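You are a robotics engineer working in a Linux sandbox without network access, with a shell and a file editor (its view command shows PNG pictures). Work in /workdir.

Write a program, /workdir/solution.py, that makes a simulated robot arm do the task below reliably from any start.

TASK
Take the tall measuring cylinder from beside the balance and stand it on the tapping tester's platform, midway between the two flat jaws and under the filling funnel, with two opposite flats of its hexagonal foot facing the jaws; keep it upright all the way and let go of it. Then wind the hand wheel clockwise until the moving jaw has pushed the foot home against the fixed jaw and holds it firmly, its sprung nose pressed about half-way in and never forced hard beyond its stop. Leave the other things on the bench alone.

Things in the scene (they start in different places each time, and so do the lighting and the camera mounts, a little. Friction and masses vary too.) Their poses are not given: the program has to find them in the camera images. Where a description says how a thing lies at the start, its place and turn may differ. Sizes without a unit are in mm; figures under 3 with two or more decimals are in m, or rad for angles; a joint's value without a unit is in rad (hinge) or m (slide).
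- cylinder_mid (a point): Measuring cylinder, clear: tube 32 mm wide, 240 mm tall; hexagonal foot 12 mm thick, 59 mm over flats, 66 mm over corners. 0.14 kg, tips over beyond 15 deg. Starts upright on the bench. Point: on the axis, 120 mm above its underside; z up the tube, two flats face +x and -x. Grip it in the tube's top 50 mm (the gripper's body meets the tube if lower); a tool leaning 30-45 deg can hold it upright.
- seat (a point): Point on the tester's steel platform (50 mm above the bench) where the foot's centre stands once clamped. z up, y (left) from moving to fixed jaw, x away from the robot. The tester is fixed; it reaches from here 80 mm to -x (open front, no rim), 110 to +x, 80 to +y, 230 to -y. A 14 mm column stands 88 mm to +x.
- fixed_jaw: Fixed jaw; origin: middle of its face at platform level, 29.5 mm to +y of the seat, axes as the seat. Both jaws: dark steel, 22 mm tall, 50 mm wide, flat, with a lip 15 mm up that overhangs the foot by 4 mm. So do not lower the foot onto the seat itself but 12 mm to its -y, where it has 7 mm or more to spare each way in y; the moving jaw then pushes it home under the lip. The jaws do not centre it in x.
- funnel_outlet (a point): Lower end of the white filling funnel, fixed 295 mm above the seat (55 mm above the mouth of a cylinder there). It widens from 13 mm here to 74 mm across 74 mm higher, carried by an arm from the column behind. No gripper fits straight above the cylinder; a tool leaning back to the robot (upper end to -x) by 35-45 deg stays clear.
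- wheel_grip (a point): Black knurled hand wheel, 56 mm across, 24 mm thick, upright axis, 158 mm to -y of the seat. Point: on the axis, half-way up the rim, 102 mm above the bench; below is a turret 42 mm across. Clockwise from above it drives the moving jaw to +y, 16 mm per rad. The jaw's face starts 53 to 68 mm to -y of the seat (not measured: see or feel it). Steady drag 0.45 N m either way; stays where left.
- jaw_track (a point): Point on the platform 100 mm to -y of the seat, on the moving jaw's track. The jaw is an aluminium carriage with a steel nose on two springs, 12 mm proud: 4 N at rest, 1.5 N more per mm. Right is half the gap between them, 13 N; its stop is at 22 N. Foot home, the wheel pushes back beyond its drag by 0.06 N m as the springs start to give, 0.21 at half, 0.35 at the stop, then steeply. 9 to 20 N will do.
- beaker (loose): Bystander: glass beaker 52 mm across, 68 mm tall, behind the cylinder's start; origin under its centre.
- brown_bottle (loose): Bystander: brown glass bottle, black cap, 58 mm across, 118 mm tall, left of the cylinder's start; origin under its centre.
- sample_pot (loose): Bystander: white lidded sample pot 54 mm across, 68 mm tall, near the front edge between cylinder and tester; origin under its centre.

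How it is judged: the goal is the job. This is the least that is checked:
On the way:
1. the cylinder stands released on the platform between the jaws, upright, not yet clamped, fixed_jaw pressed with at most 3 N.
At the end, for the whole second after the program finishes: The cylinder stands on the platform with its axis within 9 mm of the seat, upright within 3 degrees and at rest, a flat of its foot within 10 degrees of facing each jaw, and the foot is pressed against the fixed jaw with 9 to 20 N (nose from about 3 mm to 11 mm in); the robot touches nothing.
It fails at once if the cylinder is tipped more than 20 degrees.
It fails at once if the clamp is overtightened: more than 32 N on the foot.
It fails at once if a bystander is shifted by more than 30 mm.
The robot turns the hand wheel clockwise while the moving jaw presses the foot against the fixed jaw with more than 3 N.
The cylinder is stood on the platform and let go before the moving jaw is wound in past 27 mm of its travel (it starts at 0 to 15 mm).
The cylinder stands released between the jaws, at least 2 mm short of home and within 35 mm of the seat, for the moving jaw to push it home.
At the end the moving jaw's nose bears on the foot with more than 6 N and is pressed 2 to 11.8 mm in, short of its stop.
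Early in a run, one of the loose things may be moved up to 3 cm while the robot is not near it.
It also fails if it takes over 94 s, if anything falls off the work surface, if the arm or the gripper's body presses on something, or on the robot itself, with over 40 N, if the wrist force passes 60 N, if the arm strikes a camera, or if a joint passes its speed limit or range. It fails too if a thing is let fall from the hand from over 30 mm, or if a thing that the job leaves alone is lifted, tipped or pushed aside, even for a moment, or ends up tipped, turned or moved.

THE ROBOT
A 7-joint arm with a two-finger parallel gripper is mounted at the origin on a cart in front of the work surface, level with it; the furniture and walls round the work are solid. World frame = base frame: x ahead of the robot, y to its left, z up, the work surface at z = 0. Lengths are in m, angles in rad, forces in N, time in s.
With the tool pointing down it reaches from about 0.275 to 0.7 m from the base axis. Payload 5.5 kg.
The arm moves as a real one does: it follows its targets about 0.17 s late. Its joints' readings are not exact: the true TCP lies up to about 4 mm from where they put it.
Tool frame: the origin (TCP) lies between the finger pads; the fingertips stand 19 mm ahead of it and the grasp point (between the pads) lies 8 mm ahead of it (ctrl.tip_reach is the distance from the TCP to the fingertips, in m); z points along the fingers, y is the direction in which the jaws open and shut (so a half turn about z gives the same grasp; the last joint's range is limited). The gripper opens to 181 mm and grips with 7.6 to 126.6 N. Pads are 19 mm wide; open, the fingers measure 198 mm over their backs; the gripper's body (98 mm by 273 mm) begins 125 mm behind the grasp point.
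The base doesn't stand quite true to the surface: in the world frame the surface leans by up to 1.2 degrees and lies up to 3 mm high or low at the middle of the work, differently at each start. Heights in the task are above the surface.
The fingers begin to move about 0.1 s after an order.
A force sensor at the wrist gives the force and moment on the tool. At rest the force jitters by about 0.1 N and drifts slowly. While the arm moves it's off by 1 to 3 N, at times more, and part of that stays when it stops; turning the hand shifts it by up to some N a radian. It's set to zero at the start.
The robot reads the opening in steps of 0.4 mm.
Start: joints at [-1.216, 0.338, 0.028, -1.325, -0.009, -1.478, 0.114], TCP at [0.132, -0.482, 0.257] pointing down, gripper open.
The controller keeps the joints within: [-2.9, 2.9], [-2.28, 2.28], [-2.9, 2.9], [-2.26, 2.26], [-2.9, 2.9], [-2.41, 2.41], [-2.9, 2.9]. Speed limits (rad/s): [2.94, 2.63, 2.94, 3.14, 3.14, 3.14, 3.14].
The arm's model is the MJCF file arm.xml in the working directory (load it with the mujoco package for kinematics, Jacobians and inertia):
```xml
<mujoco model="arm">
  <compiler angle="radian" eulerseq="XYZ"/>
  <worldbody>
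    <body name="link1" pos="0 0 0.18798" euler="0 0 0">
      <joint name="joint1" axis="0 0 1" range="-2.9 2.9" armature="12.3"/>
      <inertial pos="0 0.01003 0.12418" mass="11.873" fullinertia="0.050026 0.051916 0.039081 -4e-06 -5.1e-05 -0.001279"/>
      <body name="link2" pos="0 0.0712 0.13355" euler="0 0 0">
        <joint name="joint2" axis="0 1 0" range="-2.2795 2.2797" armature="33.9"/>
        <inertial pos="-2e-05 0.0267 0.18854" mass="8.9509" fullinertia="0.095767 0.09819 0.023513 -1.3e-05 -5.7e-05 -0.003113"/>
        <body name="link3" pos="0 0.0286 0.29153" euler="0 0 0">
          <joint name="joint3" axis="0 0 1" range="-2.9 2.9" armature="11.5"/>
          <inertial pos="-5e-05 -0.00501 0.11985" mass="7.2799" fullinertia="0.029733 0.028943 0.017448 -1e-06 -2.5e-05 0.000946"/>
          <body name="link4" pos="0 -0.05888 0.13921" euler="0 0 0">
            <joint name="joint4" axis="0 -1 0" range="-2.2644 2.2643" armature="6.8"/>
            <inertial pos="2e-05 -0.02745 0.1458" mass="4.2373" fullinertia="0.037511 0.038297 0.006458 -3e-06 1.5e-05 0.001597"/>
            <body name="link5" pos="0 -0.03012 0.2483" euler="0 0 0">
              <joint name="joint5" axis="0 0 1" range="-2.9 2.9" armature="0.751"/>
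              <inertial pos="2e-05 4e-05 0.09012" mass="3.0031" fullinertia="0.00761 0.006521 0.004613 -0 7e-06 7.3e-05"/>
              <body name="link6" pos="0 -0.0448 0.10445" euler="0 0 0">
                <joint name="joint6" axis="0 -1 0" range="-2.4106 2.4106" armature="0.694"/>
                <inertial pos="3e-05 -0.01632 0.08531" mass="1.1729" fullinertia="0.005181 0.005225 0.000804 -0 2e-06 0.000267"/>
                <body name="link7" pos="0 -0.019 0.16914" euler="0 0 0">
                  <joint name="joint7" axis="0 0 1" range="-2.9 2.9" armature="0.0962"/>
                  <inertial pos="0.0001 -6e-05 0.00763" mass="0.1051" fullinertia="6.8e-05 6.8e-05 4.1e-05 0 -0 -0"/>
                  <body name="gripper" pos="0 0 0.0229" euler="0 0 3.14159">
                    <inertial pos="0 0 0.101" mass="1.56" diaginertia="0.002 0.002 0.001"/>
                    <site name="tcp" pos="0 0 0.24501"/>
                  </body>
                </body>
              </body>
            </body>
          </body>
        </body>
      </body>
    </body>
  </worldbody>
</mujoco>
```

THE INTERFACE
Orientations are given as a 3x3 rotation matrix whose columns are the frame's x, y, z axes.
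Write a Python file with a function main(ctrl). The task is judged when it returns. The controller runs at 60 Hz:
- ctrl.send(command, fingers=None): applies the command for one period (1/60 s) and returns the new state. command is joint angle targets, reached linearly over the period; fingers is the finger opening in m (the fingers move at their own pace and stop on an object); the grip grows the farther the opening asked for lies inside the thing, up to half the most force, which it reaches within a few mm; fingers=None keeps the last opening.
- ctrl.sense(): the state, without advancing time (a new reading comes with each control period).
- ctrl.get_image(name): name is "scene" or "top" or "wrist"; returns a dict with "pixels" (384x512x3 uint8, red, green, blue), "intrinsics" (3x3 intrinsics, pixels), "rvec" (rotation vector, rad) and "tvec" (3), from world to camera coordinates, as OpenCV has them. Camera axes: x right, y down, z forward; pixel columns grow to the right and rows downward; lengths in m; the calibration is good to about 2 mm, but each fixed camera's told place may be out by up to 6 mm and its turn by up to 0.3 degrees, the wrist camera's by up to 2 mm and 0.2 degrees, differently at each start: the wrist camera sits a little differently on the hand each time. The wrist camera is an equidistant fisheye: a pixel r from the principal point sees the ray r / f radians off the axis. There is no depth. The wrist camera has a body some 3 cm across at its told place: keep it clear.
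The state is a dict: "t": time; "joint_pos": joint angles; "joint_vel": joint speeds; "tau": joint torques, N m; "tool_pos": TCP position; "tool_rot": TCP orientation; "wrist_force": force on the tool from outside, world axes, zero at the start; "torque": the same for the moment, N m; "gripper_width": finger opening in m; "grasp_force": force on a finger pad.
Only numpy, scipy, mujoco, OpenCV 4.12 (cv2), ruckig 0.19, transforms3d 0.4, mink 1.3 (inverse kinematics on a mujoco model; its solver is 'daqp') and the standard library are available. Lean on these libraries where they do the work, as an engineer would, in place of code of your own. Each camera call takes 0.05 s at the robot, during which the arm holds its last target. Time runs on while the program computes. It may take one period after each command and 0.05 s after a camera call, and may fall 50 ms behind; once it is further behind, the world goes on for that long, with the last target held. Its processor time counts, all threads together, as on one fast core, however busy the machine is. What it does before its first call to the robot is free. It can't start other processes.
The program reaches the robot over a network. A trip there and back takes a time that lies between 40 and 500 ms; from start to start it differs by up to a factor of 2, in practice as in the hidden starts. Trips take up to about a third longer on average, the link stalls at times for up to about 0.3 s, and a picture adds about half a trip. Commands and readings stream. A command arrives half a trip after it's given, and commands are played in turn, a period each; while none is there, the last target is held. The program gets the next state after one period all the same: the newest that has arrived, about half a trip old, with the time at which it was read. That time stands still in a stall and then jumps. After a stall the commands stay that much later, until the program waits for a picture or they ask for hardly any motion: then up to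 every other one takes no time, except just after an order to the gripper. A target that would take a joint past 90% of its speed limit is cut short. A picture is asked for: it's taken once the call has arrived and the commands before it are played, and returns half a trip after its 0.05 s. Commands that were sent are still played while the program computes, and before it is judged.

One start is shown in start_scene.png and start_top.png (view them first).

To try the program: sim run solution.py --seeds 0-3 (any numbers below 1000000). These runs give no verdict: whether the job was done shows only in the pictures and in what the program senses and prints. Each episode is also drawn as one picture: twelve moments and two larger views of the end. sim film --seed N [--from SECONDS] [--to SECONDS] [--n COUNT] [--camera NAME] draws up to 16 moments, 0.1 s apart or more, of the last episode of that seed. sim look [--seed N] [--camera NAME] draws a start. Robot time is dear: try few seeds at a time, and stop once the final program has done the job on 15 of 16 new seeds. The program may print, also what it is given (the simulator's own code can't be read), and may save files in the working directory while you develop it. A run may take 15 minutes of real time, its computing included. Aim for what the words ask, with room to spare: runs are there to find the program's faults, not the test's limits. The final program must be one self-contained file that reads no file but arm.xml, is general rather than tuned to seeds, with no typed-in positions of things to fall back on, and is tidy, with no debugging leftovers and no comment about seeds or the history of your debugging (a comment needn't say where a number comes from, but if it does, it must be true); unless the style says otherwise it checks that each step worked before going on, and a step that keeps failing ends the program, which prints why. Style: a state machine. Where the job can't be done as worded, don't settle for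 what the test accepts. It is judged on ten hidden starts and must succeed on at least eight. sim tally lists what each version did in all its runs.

```bash
cd /workdir; ls -la; sim --help; cat arm.xml | head -5; nproc; python -V
```

View /workdir/start_scene.png

View /workdir/start_top.png

```text
total 592
drwxr-xr-x  3 agent agent   4096 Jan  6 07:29 .
drwxr-xr-x 23 root  root    4096 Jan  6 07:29 ..
-rw-r--r--  1 agent agent   2426 Jan  1  1970 arm.xml
drwxr-xr-x  2 agent agent   4096 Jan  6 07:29 pics
-rw-r--r--  1 agent agent 303322 Jan  1  1970 start_scene.png
-rw-r--r--  1 agent agent 279301 Jan  1  1970 start_top.png
usage: sim [-h] {run,look,film,tally} ...

positional arguments:
  {run,look,film,tally}

options:
  -h, --help            show this help message and exit
<mujoco model="arm">
  <compiler angle="radian" eulerseq="XYZ"/>
  <worldbody>
    <body name="link1" pos="0 0 0.18798" euler="0 0 0">
      <joint name="joint1" axis="0 0 1" range="-2.9 2.9" armature="12.3"/>
4
Python 3.13.15
```

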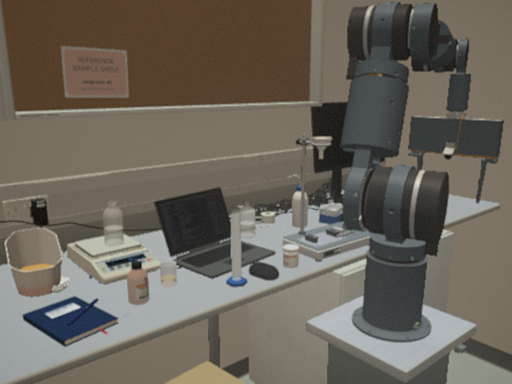

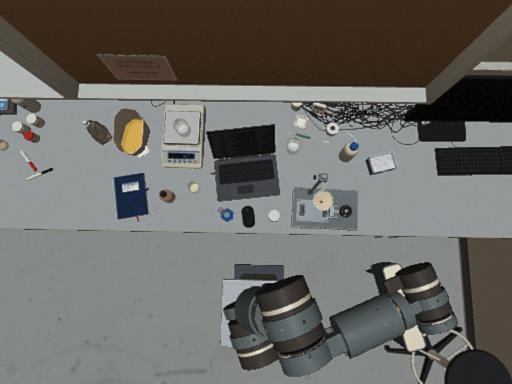

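```bash
cd /workdir; sim run --help; sim look --help; sim film --help; ls pics
cat > probe.py <<'E'
import numpy as np, cv2, pickle
def main(ctrl):
    s=ctrl.sense(); print(s); print(ctrl.tip_reach, [a for a in dir(ctrl) if not a.startswith('_')])
    for n in ['scene','top','wrist']:
        im=ctrl.get_image(n)
        R=cv2.Rodrigues(np.array(im['rvec'],float))[0]; c=-R.T@np.array(im['tvec'])
        print(n,im['intrinsics'],R,c, ctrl.sense()['t'])
        if n=='wrist':
            print('in tool',s['tool_rot'].T@(c-s['tool_pos']), s['tool_rot'].T@R.T)
        cv2.imwrite('p_%s.png'%n,im['pixels'][...,::-1])
E
sim run probe.py --seeds 0
```

```text
usage: sim run [-h] [--seeds SEEDS] [--film] program

positional arguments:
  program

options:
  -h, --help     show this help message and exit
  --seeds SEEDS
  --film
usage: sim look [-h] [--seed SEED] [--camera CAMERA]

options:
  -h, --help       show this help message and exit
  --seed SEED
  --camera CAMERA
usage: sim film [-h] [--seed SEED] [--from START] [--to STOP] [--n N]
                [--camera CAMERA]

options:
  -h, --help       show this help message and exit
  --seed SEED
  --from START
  --to STOP
  --n N
  --camera CAMERA
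seed 0: ran (1.68 s)
  peaks (forces smoothed over 0.04 s; joint_speed as a share of its limit): {'wrist_N': 0.03, 'joint_speed': 0.0}
  printed:
    {'t': 0.0, 'joint_pos': array([-1.21619762,  0.33866799,  0.02808326, -1.32553964, -0.00920295,
           -1.47850557,  0.11410285]), 'joint_vel': array([-2.52643412e-03, -1.00607267e-03, -1.99592825e-03,  7.80697523e-06,
            1.14677106e-03,  3.65579252e-03,  4.83793367e-04]), 'tau': array([-3.91845130e-01, -5.43237404e+01, -3.25731999e+00,  2.57731134e+01,
           -1.75963583e+00,  2.80073201e-02,  3.38461926e-02]), 'tool_pos': array([ 0.13228299, -0.48190676,  0.25705436]), 'tool_rot': array([[ 2.64650945e-01, -9.64344249e-01, -2.15947246e-04],
           [-9.64343749e-01, -2.64651028e-01,  9.83271179e-04],
           [-1.00536257e-03, -5.19762697e-05, -9.99999493e-01]]), 'wrist_force': array([0., 0., 0.]), 'torque': array([-0.00204012, -0.00131962, -0.00306866]), 'grasp_force': 0.0, 'gripper_width': 0.18075}
    0.019 ['Unreachable', 'get_image', 'send', 'sense', 'tip_reach']
    scene [[474.29937048   0.         260.61049074]
     [  0.         474.29937048 203.25672963]
     [  0.           0.           1.        ]] [[-0.66725632 -0.74402525 -0.03457489]
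     [-0.16924443  0.19666034 -0.96575413]
     [ 0.72534497 -0.63855394 -0.25714498]] [-0.63964452  0.9709277   0.60882818] 0.1
    top [[324.65211205   0.         259.6767577 ]
     [  0.         324.65211205 190.35546975]
     [  0.           0.           1.        ]] [[ 0.00261615 -0.99995597 -0.00901148]
     [-0.98791073 -0.00118762 -0.1550193 ]
     [ 0.15500177  0.00930809 -0.98787034]] [ 0.32184933 -0.01547163  1.59449904] 0.2333
    wrist [[330.25584363   0.         253.72559303]
     [  0.         330.25584363 194.09291065]
     [  0.           0.           1.        ]] [[-9.64637731e-01 -2.63578624e-01  5.97603835e-04]
     [-2.57470666e-01  9.42764442e-01  2.11905787e-01]
     [-5.64172355e-02  2.04258452e-01 -9.77289916e-01]] [ 0.16484174 -0.55305243  0.48207151] 0.3583
    in tool [ 0.07699936 -0.01258077 -0.22509402] [[-1.11248878e-03 -9.77501894e-01 -2.10923706e-01]
     [ 9.99999171e-01 -1.22423650e-03  3.99223201e-04]
     [-6.48461935e-04 -2.10923087e-01  9.77502445e-01]]
1 run
```

```bash
cd /workdir; for s in 1 2 3 4; do sim look --seed $s --camera top; sim look --seed $s --camera scene; done; ls pics; python -c "
import cv2
a=cv2.imread('p_top.png');b=cv2.imread('p_scene.png')
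cv2.imwrite('z.png',cv2.vconcat([cv2.resize(a[130:260,140:400],None,fx=5,fy=5,interpolation=cv2.INTER_CUBIC),cv2.resize(b[130:310,120:380],None,fx=5,fy=5,interpolation=cv2.INTER_CUBIC)]))"
```

View /workdir/z.png

View /workdir/p_wrist.png

```text
picture: /workdir/pics/look_1.png
picture: /workdir/pics/look_2.png
picture: /workdir/pics/look_3.png
picture: /workdir/pics/look_4.png
picture: /workdir/pics/look_5.png
picture: /workdir/pics/look_6.png
picture: /workdir/pics/look_7.png
picture: /workdir/pics/look_8.png
look_1.png
look_2.png
look_3.png
look_4.png
look_5.png
look_6.png
look_7.png
look_8.png
```

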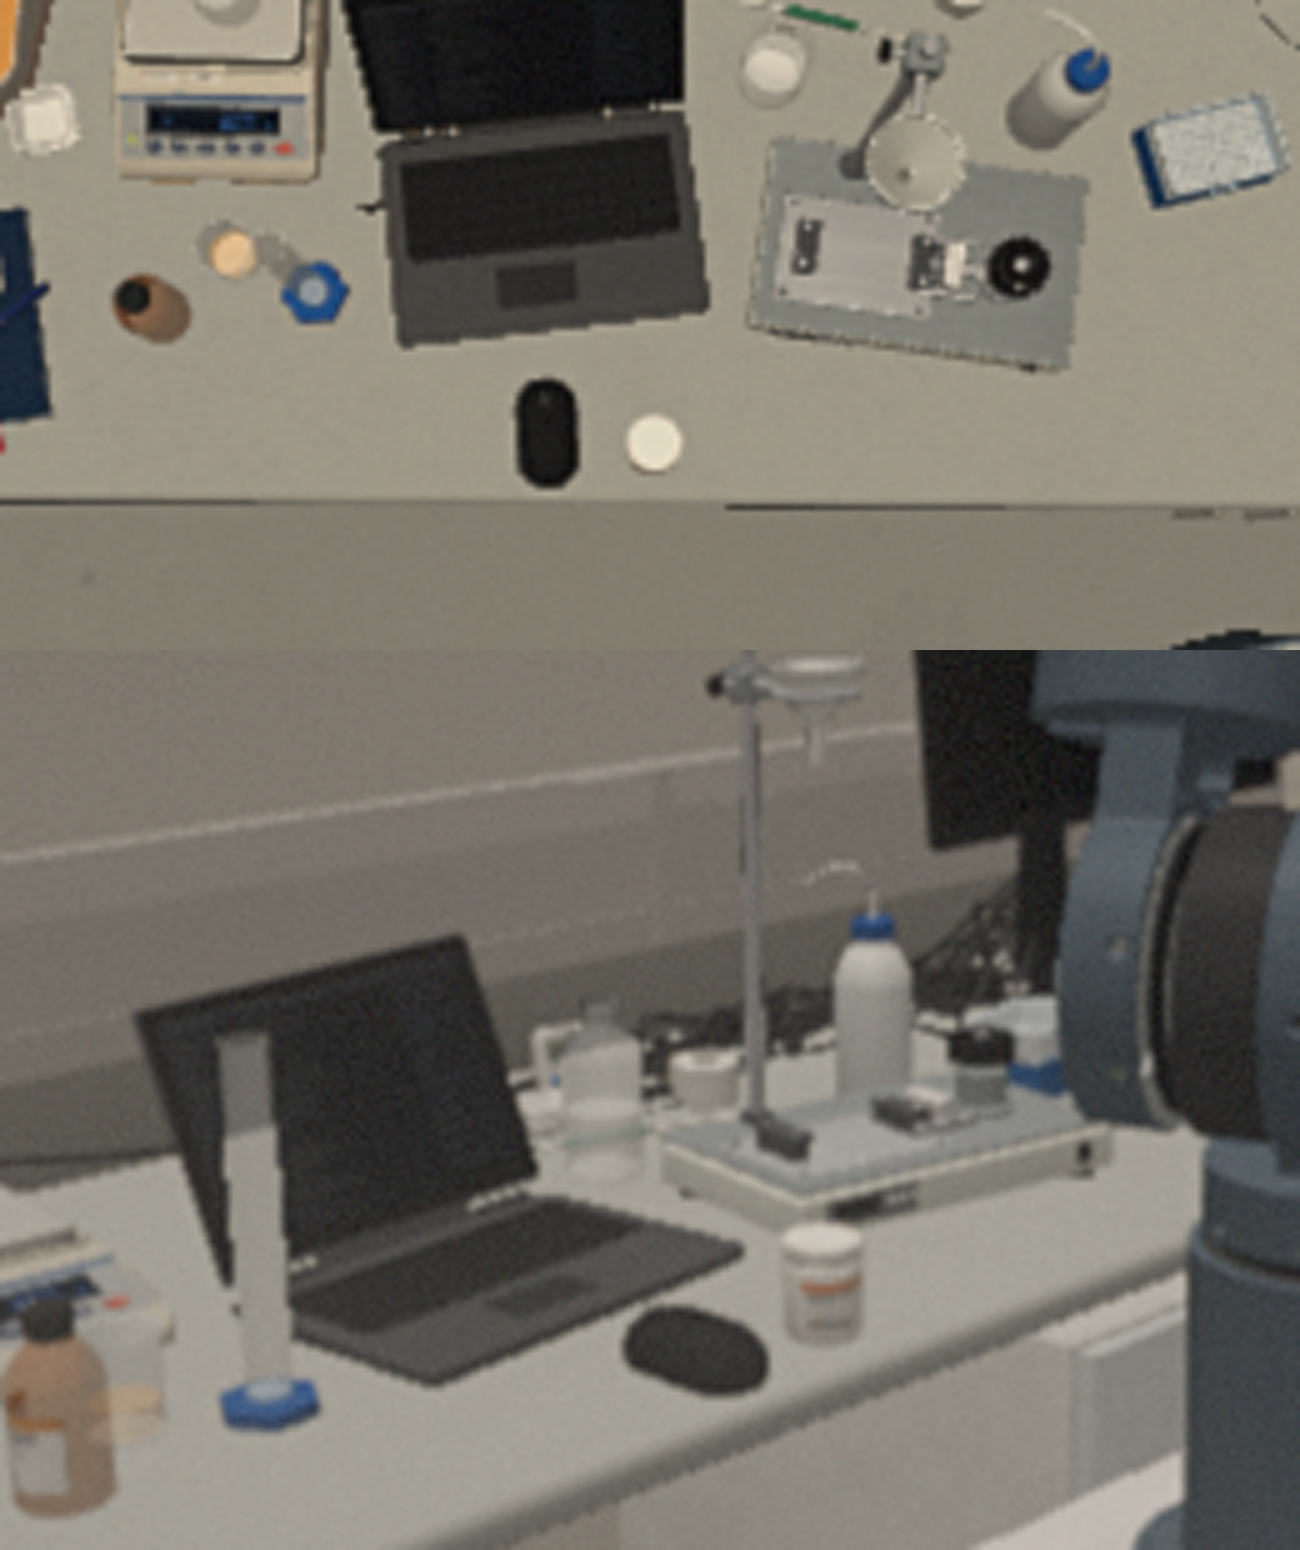

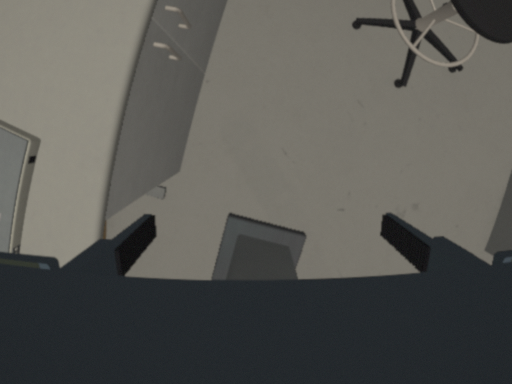

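```bash
cd /workdir; for s in 5 6 7 8 9 10 11 12; do sim look --seed $s --camera top; done >/dev/null; python -c "
import cv2
L=[cv2.imread(f'pics/look_{i}.png') for i in [1,3,5,7,9,10,11,12,13,14,15,16]]
print(L[0].shape)
L=[cv2.resize(a[110:260,140:400],None,fx=2.4,fy=2.4,interpolation=cv2.INTER_CUBIC) for a in L]
cv2.imwrite('z.png',cv2.vconcat([cv2.hconcat(L[i:i+3]) for i in range(0,12,3)]))
L=[cv2.imread(f'pics/look_{i}.png') for i in [2,4,6,8]]
cv2.imwrite('z2.png',cv2.vconcat([cv2.hconcat(L[i:i+2]) for i in range(0,4,2)]))"
```

View /workdir/z.png

View /workdir/z2.png

```text
(384, 512, 3)
```

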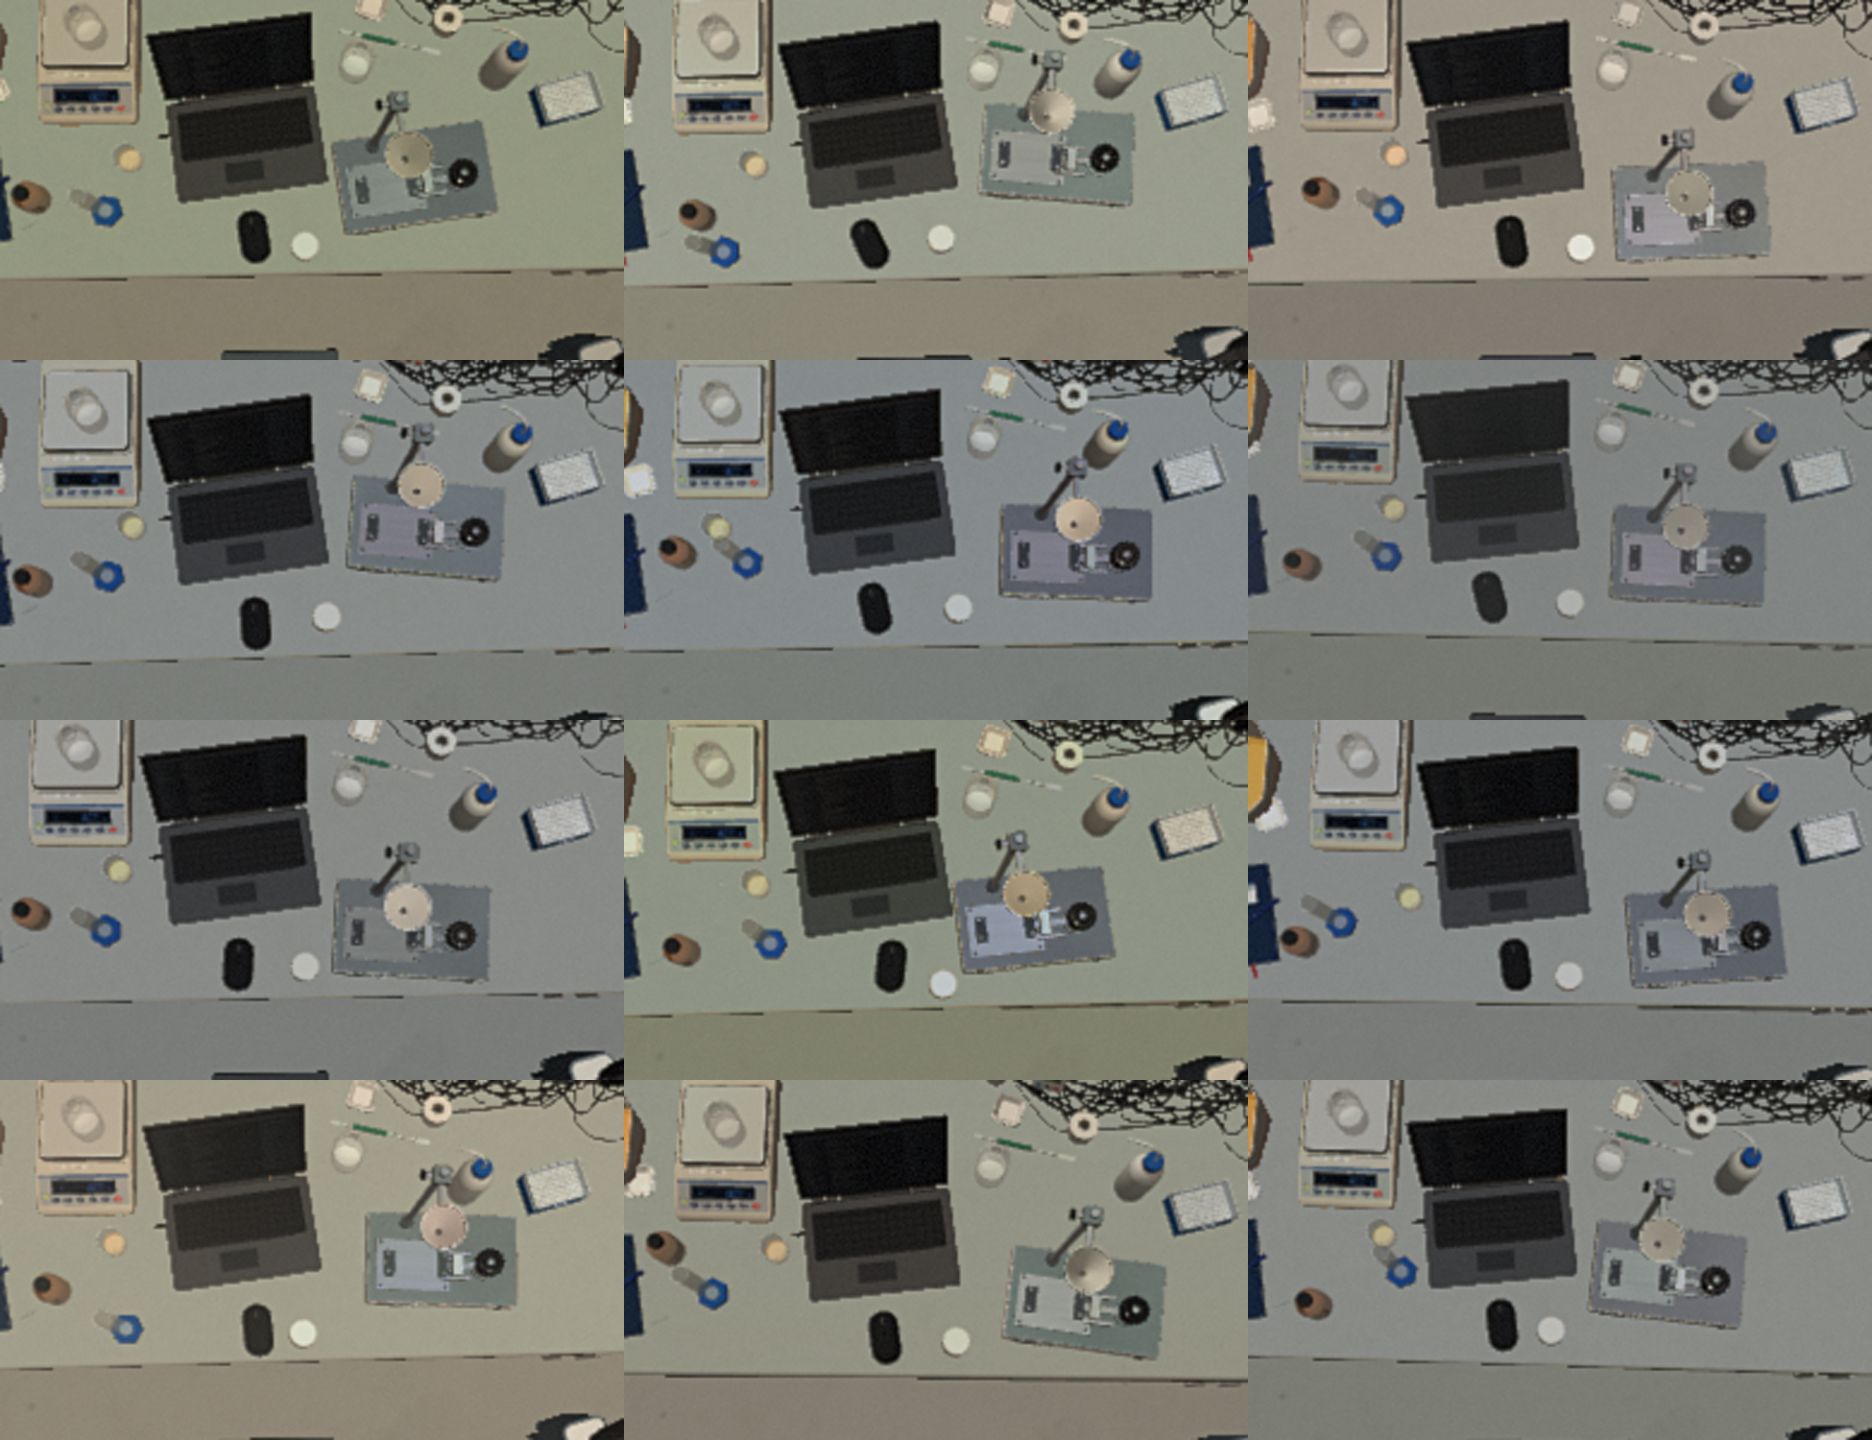

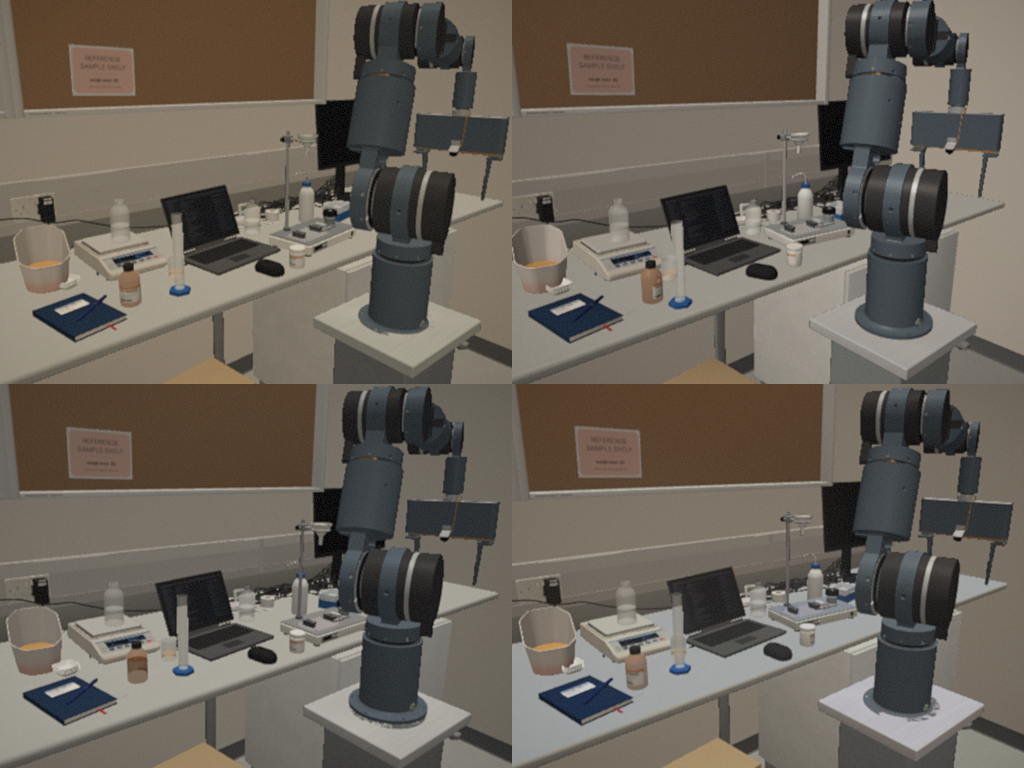

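```bash
cd /workdir; mkdir -p dev; cat > dev/ik.py <<'E'
import numpy as np, mujoco
from scipy.optimize import least_squares
from scipy.spatial.transform import Rotation as Ro
m=mujoco.MjModel.from_xml_path('arm.xml'); d=mujoco.MjData(m)
lim=np.array([2.9,2.28,2.9,2.26,2.9,2.41,2.9])
def fk(q):
    d.qpos[:]=q; mujoco.mj_kinematics(m,d); return d.site_xpos[0].copy(), d.site_xmat[0].reshape(3,3).copy()
def tool(h,lean,under=True):
    z=np.array([np.cos(h)*np.sin(lean),np.sin(h)*np.sin(lean),-np.cos(lean)])
    y=np.array([-np.sin(h),np.cos(h),0])*(1 if under else -1)
    return np.c_[np.cross(y,z),y,z]
def ik(p,R,q0):
    def f(q):
        a,b=fk(q)
        return np.r_[100*(a-p),30*Ro.from_matrix(b@R.T).as_rotvec(),0.3*(q/lim)**8,0.03*q[2]]
    r=least_squares(f,np.clip(q0,-lim+.05,lim-.05),bounds=(-lim+.03,lim-.03)); return r.x,np.linalg.norm(r.fun[:6])
if __name__=='__main__':
  np.set_printoptions(precision=2,suppress=True,linewidth=150)
  for s7 in (-1,1):
    print('q7 sign',s7)
    for p,hs in [((.40,-.2,.31),(-10,10)),((.42,-.32,.31),(-10,10)),((.62,-.19,.265),(-10,10)),((.48,-.25,.265),(-10,10)),((.43,.3,.215),(-30,0,20,40,60,90)),((.58,.28,.215),(-30,0,20,40,60,90))]:
      for h in hs:
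        q,e=ik(np.array(p),tool(np.radians(h),np.radians(42)),np.array([np.arctan2(p[1],p[0]),-.2,0,-2,0,-.7,2.6*s7]))
        print(p,h,q,round(e,3),'elbow',d.xpos[4])
E
python dev/ik.py
```

```text
q7 sign -1
(0.4, -0.2, 0.31) -10 [ 0.81 -0.72 -0.59 -2.21 -0.8  -0.94 -2.47] 0.012 elbow [-0.25 -0.19  0.62]
(0.4, -0.2, 0.31) 10 [ 1.46 -1.36 -0.4  -2.11 -1.05 -1.73 -2.55] 0.005 elbow [-0.09 -0.42  0.39]
(0.42, -0.32, 0.31) -10 [ 1.3  -1.18 -0.66 -2.03 -1.2  -1.52 -2.46] 0.003 elbow [-0.16 -0.38  0.45]
(0.42, -0.32, 0.31) 10 [ 1.67 -1.57 -0.27 -1.88 -1.32 -2.1  -2.81] 0.008 elbow [ 0.   -0.43  0.3 ]
(0.62, -0.19, 0.265) -10 [-0.57 -0.    0.43 -2.12 -0.25 -0.29 -2.87] 1.829 elbow [0.04 0.03 0.75]
(0.62, -0.19, 0.265) 10 [-0.48  0.05  0.32 -2.23 -0.51 -0.07 -2.87] 8.735 elbow [0.05 0.02 0.75]
(0.48, -0.25, 0.265) -10 [ 1.21 -0.53 -1.11 -2.12 -0.99 -0.69 -2.39] 0.006 elbow [-0.16 -0.22  0.67]
(0.48, -0.25, 0.265) 10 [ 1.68 -1.52 -0.51 -2.02 -1.35 -1.82 -2.66] 0.004 elbow [-0.   -0.43  0.32]
(0.43, 0.3, 0.215) -30 [ 1.71  0.69 -0.67 -1.63 -0.38 -1.05 -1.27] 0.0 elbow [-0.09  0.23  0.68]
(0.43, 0.3, 0.215) 0 [ 2.04  0.85 -1.22 -1.91  0.27 -0.49 -2.22] 0.001 elbow [-0.2   0.22  0.65]
(0.43, 0.3, 0.215) 20 [ 2.07  0.54 -1.18 -2.13  0.11 -0.2  -2.48] 0.007 elbow [-0.15  0.12  0.72]
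(0.43, 0.3, 0.215) 40 [ 1.69  0.09 -0.88 -2.23 -0.22 -0.13 -2.79] 0.036 elbow [-0.06 -0.01  0.75]
(0.43, 0.3, 0.215) 60 [ 2.32 -0.73 -1.14 -2.2  -1.1  -0.72 -2.48] 0.01 elbow [ 0.17 -0.29  0.61]
(0.43, 0.3, 0.215) 90 [ 2.87 -1.73 -0.36 -2.03 -1.33 -2.02 -2.87] 3.135 elbow [ 0.39 -0.16  0.23]
(0.58, 0.28, 0.215) -30 [ 1.19  0.63 -0.32 -1.54 -0.65 -1.01 -1.33] 0.0 elbow [0.05 0.24 0.68]
(0.58, 0.28, 0.215) 0 [ 1.48  0.65 -0.86 -1.81 -0.18 -0.36 -2.13] 0.001 elbow [-0.04  0.23  0.69]
(0.58, 0.28, 0.215) 20 [ 1.08  0.31 -0.49 -2.03 -0.45 -0.15 -2.4 ] 0.003 elbow [0.01 0.12 0.74]
(0.58, 0.28, 0.215) 40 [ 0.12  0.07  0.46 -2.23 -0.38 -0.11 -2.87] 3.283 elbow [0.05 0.05 0.75]
(0.58, 0.28, 0.215) 60 [ 0.64  0.69 -0.95 -1.84 -1.66  1.19 -2.04] 0.001 elbow [0.15 0.19 0.68]
(0.58, 0.28, 0.215) 90 [ 0.16  0.74 -0.47 -1.4  -2.11  1.44 -2.15] 0.0 elbow [0.26 0.09 0.66]
q7 sign 1
(0.4, -0.2, 0.31) -10 [-0.78 -0.4   0.06 -2.13  0.52 -0.82  2.36] 0.007 elbow [-0.09  0.14  0.72]
(0.4, -0.2, 0.31) 10 [ 0.09  0.12 -1.06 -1.75  0.86 -1.13  1.71] 0.0 elbow [-0.01  0.07  0.76]
(0.42, -0.32, 0.31) -10 [-0.06  0.23 -1.01 -1.69  0.91 -0.98  1.9 ] 0.0 elbow [0.05 0.07 0.75]
(0.42, -0.32, 0.31) 10 [-0.86  0.22 -0.33 -1.57  0.82 -1.29  1.58] 0.0 elbow [ 0.08 -0.03  0.75]
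(0.62, -0.19, 0.265) -10 [ 0.44  0.74 -1.29 -1.59  1.35 -0.9   2.09] 0.0 elbow [0.19 0.18 0.68]
(0.62, -0.19, 0.265) 10 [-0.16  0.37 -0.51 -1.57  0.91 -0.88  1.9 ] 0.0 elbow [0.13 0.03 0.73]
(0.48, -0.25, 0.265) -10 [ 0.31  0.5  -1.31 -1.79  1.26 -0.93  1.81] 0.0 elbow [0.12 0.13 0.73]
(0.48, -0.25, 0.265) 10 [-0.35  0.32 -0.7  -1.67  1.   -1.12  1.56] 0.0 elbow [0.11 0.02 0.74]
(0.43, 0.3, 0.215) -30 [ 0.75  0.34  0.44 -1.65  2.25  1.4   1.97] 0.0 elbow [0.09 0.15 0.72]
(0.43, 0.3, 0.215) 0 [ 1.31  1.8  -2.43 -1.88  1.88 -1.76  2.85] 0.012 elbow [-0.03  0.45  0.26]
(0.43, 0.3, 0.215) 20 [ 1.67  1.27 -1.82 -1.95  1.69 -1.12  2.36] 0.001 elbow [-0.15  0.38  0.51]
(0.43, 0.3, 0.215) 40 [ 1.61  0.69 -1.45 -1.97  1.5  -0.81  1.87] 0.002 elbow [-0.1   0.22  0.69]
(0.43, 0.3, 0.215) 60 [ 1.13  0.57 -1.21 -1.85  1.41 -1.11  1.43] 0.001 elbow [0.01 0.2  0.71]
(0.43, 0.3, 0.215) 90 [ 0.4   0.45 -0.44 -1.6   0.96 -1.31  1.22] 0.0 elbow [0.13 0.11 0.72]
(0.58, 0.28, 0.215) -30 [ 0.42  0.46  0.61 -1.49  2.12  1.36  1.78] 0.0 elbow [0.18 0.14 0.69]
(0.58, 0.28, 0.215) 0 [ 1.18  1.64 -2.14 -1.62  1.9  -1.45  2.8 ] 0.009 elbow [0.04 0.45 0.34]
(0.58, 0.28, 0.215) 20 [ 1.3   1.08 -1.53 -1.68  1.64 -0.96  2.24] 0.0 elbow [-0.    0.36  0.58]
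(0.58, 0.28, 0.215) 40 [ 0.96  0.54 -0.9  -1.68  1.23 -0.73  1.89] 0.0 elbow [0.05 0.19 0.71]
(0.58, 0.28, 0.215) 60 [ 0.43  0.45 -0.42 -1.58  1.01 -0.94  1.63] 0.0 elbow [0.13 0.11 0.72]
(0.58, 0.28, 0.215) 90 [ 0.04  0.62  0.01 -1.22  0.75 -1.35  1.42] 0.0 elbow [0.25 0.05 0.67]
```

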